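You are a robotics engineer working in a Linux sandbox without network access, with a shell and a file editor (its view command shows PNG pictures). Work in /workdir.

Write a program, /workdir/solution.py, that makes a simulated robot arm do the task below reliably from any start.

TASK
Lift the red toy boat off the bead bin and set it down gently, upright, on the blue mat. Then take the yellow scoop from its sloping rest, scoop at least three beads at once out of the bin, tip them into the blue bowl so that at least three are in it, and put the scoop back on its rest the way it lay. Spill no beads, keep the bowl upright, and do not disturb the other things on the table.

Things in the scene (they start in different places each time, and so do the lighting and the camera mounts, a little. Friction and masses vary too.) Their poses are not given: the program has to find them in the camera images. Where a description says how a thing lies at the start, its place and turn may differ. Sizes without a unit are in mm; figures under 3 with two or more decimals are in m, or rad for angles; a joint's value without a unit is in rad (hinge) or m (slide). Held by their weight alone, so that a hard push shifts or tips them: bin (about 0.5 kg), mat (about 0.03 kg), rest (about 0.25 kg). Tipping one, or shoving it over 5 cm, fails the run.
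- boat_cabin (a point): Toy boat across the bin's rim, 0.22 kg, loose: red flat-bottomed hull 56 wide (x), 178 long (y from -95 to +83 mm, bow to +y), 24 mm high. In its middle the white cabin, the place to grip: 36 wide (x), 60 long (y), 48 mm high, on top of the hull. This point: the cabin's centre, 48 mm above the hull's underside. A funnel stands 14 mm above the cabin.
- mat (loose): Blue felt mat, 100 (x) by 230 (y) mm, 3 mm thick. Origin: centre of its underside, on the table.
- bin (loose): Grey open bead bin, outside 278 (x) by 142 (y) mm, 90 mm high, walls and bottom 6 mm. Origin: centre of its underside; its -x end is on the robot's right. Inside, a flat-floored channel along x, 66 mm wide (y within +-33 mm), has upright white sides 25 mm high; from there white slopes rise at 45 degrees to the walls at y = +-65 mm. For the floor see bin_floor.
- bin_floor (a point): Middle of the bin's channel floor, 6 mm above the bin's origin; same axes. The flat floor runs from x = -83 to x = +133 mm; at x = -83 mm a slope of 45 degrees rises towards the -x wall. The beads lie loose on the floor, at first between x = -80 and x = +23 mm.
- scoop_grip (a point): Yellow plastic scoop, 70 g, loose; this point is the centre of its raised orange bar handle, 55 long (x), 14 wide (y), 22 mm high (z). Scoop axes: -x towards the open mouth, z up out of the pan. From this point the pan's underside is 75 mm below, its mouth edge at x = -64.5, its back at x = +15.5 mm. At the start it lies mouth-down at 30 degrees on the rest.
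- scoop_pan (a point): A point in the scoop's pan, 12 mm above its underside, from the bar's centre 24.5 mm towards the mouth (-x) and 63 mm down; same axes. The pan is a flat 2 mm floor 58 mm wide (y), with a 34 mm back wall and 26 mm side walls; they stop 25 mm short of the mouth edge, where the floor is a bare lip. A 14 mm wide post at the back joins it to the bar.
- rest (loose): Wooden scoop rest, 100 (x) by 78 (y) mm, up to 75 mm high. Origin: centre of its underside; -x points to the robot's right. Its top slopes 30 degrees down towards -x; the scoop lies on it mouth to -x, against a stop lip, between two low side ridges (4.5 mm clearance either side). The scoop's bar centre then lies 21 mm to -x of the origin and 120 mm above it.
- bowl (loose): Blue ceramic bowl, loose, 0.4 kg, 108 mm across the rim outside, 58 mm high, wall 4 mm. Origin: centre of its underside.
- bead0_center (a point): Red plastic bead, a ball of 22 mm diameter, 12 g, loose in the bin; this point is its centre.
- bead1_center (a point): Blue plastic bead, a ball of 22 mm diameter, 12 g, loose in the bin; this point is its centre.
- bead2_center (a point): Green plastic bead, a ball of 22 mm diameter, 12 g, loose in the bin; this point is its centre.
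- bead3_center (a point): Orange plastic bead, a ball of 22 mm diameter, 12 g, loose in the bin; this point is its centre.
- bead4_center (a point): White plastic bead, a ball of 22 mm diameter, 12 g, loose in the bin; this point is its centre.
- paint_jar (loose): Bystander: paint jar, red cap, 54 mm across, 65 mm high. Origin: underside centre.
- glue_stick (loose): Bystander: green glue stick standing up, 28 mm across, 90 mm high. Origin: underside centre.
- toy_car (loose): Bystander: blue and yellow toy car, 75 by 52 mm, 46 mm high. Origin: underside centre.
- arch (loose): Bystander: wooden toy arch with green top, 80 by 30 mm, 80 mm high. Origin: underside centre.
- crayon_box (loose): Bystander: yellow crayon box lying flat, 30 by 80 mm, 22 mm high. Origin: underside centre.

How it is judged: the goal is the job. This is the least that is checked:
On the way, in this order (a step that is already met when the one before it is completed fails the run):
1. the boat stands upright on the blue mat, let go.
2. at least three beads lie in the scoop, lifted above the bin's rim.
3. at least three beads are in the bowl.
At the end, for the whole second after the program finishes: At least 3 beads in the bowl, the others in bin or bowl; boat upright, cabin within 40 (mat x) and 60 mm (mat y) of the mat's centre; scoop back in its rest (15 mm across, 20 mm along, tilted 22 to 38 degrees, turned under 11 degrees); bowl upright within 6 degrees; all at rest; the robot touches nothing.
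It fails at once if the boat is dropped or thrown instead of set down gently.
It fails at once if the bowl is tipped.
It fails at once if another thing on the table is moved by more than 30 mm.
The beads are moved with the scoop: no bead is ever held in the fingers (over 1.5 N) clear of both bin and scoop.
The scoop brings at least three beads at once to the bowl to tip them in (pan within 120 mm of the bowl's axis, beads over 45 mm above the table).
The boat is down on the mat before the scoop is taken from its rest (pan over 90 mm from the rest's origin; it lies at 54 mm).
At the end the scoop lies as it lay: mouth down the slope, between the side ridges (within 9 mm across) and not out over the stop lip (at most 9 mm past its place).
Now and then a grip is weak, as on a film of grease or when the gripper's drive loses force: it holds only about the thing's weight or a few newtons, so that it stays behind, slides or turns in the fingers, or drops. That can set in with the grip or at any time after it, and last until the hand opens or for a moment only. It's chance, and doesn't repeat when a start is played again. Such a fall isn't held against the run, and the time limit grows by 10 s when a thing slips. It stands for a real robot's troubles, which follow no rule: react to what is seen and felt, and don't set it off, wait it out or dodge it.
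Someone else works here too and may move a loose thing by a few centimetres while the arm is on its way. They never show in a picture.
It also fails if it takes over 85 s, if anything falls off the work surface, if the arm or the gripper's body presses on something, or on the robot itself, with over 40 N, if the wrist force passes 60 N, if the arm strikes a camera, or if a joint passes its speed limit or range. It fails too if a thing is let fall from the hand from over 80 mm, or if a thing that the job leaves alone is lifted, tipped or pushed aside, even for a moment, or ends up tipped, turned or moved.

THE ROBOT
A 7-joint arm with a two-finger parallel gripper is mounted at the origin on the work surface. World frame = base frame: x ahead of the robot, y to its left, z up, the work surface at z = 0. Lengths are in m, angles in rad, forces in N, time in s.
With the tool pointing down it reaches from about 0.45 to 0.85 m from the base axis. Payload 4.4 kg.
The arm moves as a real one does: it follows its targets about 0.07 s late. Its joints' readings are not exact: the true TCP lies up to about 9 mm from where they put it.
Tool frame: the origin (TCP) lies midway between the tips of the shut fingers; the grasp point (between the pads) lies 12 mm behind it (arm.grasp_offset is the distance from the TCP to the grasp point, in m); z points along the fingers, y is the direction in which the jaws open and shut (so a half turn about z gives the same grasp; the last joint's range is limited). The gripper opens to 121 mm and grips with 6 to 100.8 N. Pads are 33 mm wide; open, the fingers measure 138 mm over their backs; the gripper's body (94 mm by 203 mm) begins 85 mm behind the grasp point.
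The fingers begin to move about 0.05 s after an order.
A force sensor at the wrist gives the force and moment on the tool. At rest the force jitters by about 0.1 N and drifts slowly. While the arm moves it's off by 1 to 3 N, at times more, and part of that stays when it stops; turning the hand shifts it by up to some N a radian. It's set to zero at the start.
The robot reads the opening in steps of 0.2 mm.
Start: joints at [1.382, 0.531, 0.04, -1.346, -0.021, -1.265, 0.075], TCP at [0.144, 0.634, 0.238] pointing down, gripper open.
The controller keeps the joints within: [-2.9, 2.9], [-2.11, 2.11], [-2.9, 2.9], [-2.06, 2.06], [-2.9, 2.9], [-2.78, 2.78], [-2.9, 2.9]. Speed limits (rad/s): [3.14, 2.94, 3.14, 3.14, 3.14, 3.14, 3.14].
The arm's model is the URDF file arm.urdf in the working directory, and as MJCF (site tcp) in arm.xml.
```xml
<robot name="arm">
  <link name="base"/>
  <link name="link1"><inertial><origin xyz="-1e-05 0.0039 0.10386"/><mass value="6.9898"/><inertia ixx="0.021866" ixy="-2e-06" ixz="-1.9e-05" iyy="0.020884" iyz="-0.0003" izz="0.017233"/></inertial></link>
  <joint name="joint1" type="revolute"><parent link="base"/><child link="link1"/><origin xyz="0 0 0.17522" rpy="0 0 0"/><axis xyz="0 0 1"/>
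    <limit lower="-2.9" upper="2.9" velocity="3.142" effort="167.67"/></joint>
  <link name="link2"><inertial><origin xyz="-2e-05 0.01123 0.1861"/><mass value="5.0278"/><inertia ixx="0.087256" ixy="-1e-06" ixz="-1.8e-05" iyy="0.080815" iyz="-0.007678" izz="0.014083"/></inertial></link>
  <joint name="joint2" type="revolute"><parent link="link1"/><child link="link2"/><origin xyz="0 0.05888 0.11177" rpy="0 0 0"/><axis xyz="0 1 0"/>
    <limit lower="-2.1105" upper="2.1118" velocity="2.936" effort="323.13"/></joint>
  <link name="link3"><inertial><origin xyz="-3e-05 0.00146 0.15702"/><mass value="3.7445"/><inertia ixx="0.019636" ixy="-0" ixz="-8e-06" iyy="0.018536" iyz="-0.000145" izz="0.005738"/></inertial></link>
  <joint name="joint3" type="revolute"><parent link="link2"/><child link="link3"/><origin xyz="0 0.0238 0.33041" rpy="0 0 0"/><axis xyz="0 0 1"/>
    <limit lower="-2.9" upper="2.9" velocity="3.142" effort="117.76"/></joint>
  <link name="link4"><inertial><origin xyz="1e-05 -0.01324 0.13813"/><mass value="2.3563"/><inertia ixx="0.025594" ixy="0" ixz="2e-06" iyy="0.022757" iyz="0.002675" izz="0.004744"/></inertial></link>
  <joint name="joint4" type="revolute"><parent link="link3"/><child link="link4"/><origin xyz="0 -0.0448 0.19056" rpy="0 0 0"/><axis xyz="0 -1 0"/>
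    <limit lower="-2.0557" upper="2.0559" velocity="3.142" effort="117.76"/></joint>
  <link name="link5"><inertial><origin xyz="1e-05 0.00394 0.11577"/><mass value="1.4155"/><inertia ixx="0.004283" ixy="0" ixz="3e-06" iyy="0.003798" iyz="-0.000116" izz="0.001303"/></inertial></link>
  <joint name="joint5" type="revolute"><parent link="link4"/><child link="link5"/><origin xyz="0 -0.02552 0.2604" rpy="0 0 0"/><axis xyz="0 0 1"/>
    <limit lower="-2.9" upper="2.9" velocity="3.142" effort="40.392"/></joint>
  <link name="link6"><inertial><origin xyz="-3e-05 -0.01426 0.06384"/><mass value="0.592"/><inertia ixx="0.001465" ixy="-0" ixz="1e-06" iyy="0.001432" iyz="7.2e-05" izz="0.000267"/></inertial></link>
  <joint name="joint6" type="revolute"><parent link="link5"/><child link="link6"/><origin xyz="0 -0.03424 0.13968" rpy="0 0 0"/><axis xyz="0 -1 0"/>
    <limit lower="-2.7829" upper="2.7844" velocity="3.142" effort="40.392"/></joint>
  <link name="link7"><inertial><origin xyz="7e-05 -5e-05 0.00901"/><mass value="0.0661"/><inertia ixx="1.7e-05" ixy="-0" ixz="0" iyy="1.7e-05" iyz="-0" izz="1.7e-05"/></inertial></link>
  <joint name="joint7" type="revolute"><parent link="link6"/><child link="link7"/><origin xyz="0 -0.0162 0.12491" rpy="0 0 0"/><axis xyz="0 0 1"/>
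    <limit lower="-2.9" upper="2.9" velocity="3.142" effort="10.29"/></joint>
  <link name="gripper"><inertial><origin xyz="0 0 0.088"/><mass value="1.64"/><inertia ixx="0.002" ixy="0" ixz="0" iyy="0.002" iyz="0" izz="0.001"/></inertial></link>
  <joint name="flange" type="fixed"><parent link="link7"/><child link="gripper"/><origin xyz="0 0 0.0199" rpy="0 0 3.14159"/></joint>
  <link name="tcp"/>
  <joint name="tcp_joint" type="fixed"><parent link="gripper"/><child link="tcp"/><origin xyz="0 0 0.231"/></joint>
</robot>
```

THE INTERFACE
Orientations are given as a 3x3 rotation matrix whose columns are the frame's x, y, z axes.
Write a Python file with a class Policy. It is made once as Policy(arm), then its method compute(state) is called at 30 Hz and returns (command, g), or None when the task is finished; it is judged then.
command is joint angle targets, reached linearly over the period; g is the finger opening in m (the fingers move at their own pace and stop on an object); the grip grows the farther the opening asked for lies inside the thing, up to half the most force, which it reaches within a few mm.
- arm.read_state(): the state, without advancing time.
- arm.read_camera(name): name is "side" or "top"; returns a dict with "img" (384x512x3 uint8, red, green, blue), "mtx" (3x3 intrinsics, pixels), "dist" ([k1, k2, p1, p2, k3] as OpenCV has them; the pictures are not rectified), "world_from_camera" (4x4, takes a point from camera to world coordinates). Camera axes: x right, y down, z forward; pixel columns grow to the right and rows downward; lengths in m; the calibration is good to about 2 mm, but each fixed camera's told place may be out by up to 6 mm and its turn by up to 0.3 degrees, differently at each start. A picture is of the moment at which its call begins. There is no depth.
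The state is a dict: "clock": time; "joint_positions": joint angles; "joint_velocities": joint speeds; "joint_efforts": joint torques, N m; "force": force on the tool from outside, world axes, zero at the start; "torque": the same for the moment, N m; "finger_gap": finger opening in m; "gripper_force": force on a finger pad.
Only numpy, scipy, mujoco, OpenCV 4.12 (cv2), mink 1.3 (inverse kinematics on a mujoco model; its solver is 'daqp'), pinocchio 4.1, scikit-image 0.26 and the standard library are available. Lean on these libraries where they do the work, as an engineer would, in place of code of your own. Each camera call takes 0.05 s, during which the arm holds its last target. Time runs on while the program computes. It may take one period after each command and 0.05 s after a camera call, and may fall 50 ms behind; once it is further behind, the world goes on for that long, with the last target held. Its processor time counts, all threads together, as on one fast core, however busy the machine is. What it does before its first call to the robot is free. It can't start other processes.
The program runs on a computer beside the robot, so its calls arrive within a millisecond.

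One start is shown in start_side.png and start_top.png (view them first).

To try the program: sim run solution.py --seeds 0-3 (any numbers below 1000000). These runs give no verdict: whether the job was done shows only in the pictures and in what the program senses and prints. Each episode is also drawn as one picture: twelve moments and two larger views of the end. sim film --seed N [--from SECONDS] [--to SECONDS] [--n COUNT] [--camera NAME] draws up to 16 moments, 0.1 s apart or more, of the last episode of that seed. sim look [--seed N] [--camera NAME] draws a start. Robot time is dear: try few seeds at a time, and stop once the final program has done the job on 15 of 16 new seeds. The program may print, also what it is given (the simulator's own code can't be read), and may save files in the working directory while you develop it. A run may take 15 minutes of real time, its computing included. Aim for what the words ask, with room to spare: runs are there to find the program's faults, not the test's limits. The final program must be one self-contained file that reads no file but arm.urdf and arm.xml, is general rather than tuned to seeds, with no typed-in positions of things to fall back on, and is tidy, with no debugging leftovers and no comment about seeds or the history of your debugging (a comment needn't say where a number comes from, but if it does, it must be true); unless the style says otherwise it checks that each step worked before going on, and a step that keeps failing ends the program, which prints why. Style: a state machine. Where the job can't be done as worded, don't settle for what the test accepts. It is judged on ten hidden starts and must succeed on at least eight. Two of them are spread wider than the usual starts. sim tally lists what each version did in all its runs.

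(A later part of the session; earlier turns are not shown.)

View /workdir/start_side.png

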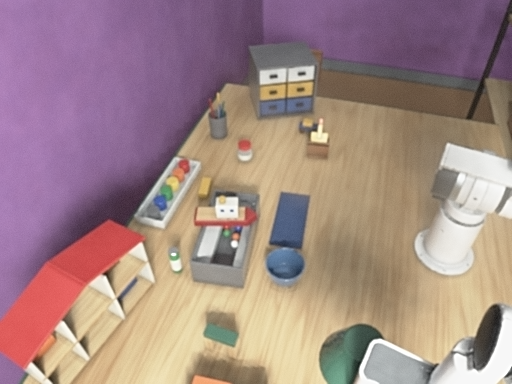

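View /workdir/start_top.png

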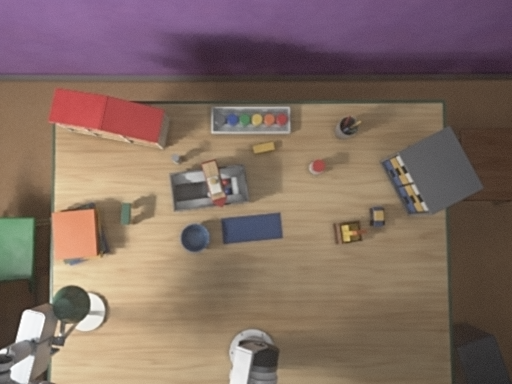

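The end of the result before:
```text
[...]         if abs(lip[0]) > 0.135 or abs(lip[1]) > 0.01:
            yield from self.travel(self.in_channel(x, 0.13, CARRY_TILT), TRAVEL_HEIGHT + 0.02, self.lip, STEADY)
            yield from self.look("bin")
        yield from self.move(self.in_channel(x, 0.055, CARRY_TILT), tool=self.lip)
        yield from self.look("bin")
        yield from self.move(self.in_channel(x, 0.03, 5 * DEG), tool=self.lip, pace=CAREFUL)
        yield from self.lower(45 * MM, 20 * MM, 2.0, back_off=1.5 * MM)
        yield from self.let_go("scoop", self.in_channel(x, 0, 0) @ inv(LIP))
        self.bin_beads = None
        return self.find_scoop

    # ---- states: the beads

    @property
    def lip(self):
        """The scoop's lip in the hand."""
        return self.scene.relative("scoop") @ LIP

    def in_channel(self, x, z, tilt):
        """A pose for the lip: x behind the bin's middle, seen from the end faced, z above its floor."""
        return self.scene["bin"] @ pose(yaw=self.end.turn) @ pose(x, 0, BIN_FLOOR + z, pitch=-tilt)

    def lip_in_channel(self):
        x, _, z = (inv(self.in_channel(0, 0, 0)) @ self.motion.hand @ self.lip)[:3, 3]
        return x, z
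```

```bash
cd /workdir; sim run solution.py --seeds 100-103 2>&1 | tee dev/final1.txt
```

```text
seed 100: ran (45.99 s, 4.46 s of it while the program computed)
  peaks (forces smoothed over 0.04 s; joint_speed as a share of its limit): {'wrist_N': 5.13, 'joint_speed': 0.69}
  printed:
    31.6 s, pour: the bowl has been moved
    39.3 s, 3 beads seen in the bowl
    44.7 s, finished
seed 101: ran (45.59 s, 4.26 s of it while the program computed)
  peaks (forces smoothed over 0.04 s; joint_speed as a share of its limit): {'wrist_N': 4.87, 'joint_speed': 0.62}
  printed:
    39.1 s, 5 beads seen in the bowl
    44.3 s, finished
seed 102: ran (46.06 s, 4.26 s of it while the program computed)
  peaks (forces smoothed over 0.04 s; joint_speed as a share of its limit): {'wrist_N': 6.88, 'joint_speed': 0.66}; upsets: ['mat was moved 26 mm at 2.3 s']
  printed:
    39.0 s, 5 beads seen in the bowl
    44.8 s, finished
seed 103: ran (46.04 s, 4.34 s of it while the program computed)
  peaks (forces smoothed over 0.04 s; joint_speed as a share of its limit): {'wrist_N': 5.48, 'joint_speed': 0.64}; upsets: ['mat was moved 18 mm at 3.8 s']
  printed:
    39.5 s, 4 beads seen in the bowl
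    44.7 s, finished
seed 100 drawn, picture: /workdir/pics/film_39_100.png
seed 101 drawn, picture: /workdir/pics/film_39_101.png
seed 102 drawn, picture: /workdir/pics/film_39_102.png
seed 103 drawn, picture: /workdir/pics/film_39_103.png
4 run
```

```bash
cd /workdir; cat > dev/ends.py <<'E'
import sys,glob,cv2,numpy as np
ims=[]
for s in sys.argv[1:]:
    f=max(glob.glob(f'/workdir/pics/film_*_{s}.png'),key=lambda f:int(f.split('_')[1])); im=cv2.imread(f)[675:]
    a=cv2.resize(im[130:340,150:470],None,fx=2.5,fy=2.5,interpolation=cv2.INTER_CUBIC); b=cv2.resize(im[110:420,780:1100],(542,525),interpolation=cv2.INTER_CUBIC)
    x=np.hstack([a,b]); cv2.putText(x,s,(5,25),0,.9,(255,255,255),2); ims.append(cv2.resize(x,None,fx=.72,fy=.72,interpolation=cv2.INTER_AREA))
ims+=[0*ims[0]]*(len(ims)%2)
cv2.imwrite('/workdir/dev/a.png',np.vstack([np.hstack(ims[i:i+2]) for i in range(0,len(ims),2)]))
E
python dev/ends.py 100 101 102 103; sim film --seed 100 --from 29 --to 37 --n 12 --camera side; sim tally | tail -2
```

View /workdir/dev/a.png

```text
picture: /workdir/pics/part_4_100.png
version 6, dev/slip.py: 2 runs, on seeds 19; peak wrist force 5 N, highest fall 31 mm, largest shift of a thing to be left alone 128 mm
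version 7, solution.py as it stands: 4 runs, on seeds 100-103; peak wrist force 7 N, highest fall 88 mm, largest shift of a thing to be left alone 0 mm
```

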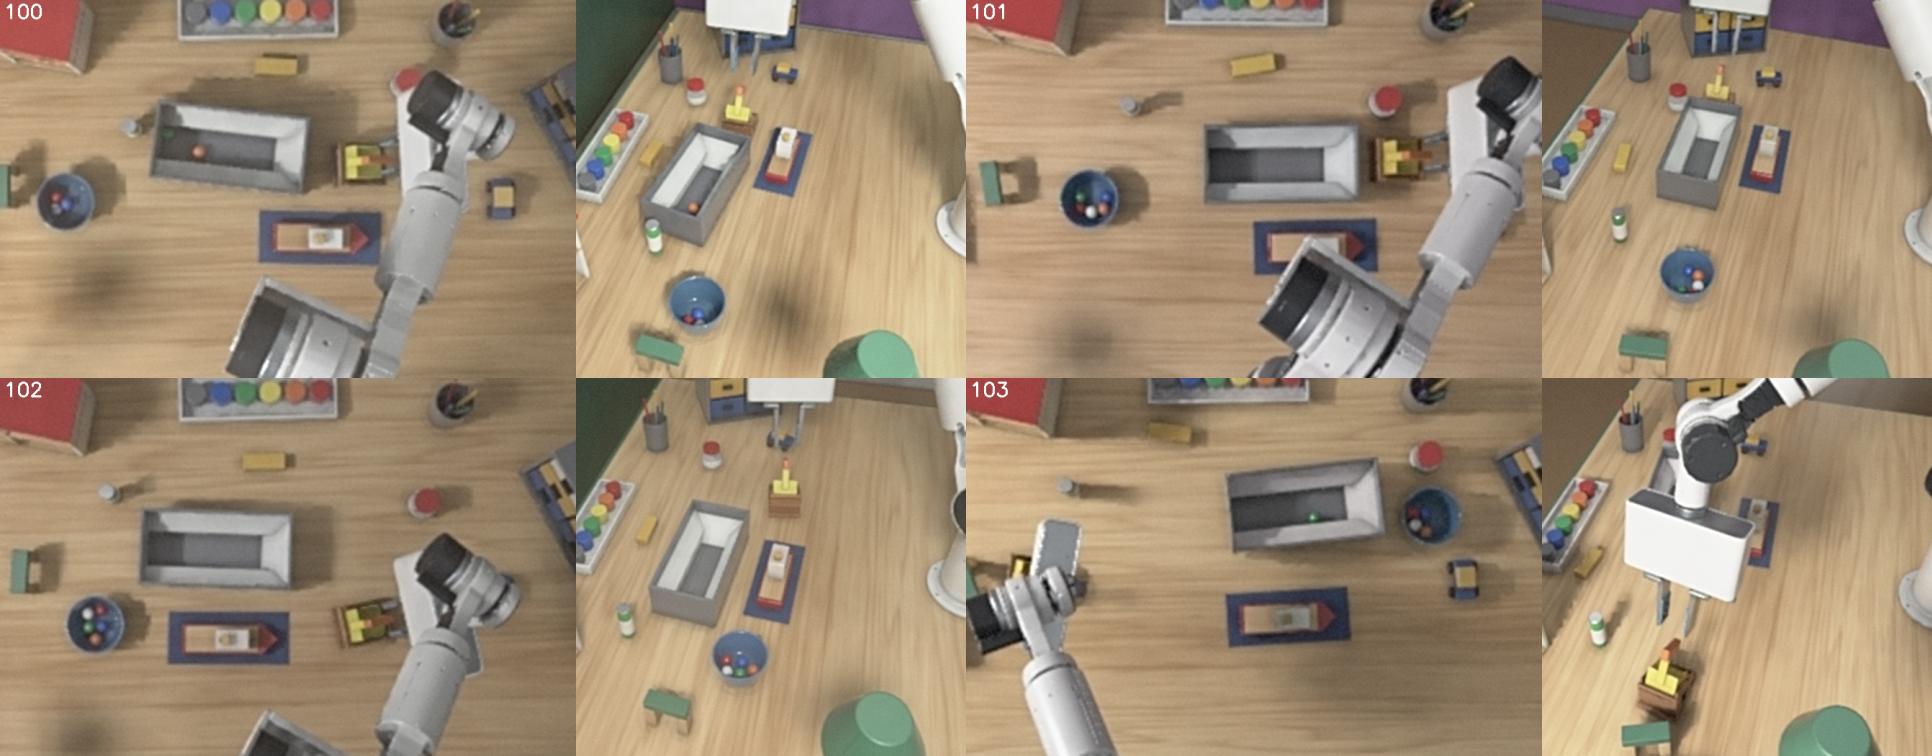

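```bash
cd /workdir; sim film --seed 100 --from 25.5 --to 30 --n 16 --camera side;  sim film --seed 103 --from 25.5 --to 30 --n 16 --camera side; sim film --help; sim tally --help
```

View /workdir/pics/part_5_100.png

```text
picture: /workdir/pics/part_5_100.png
picture: /workdir/pics/part_6_103.png
usage: sim film [-h] [--seed SEED] [--from START] [--to STOP] [--n N]
                [--camera CAMERA]

options:
  -h, --help       show this help message and exit
  --seed SEED
  --from START
  --to STOP
  --n N
  --camera CAMERA
usage: sim tally [-h] [program]

positional arguments:
  program

options:
  -h, --help  show this help message and exit
```

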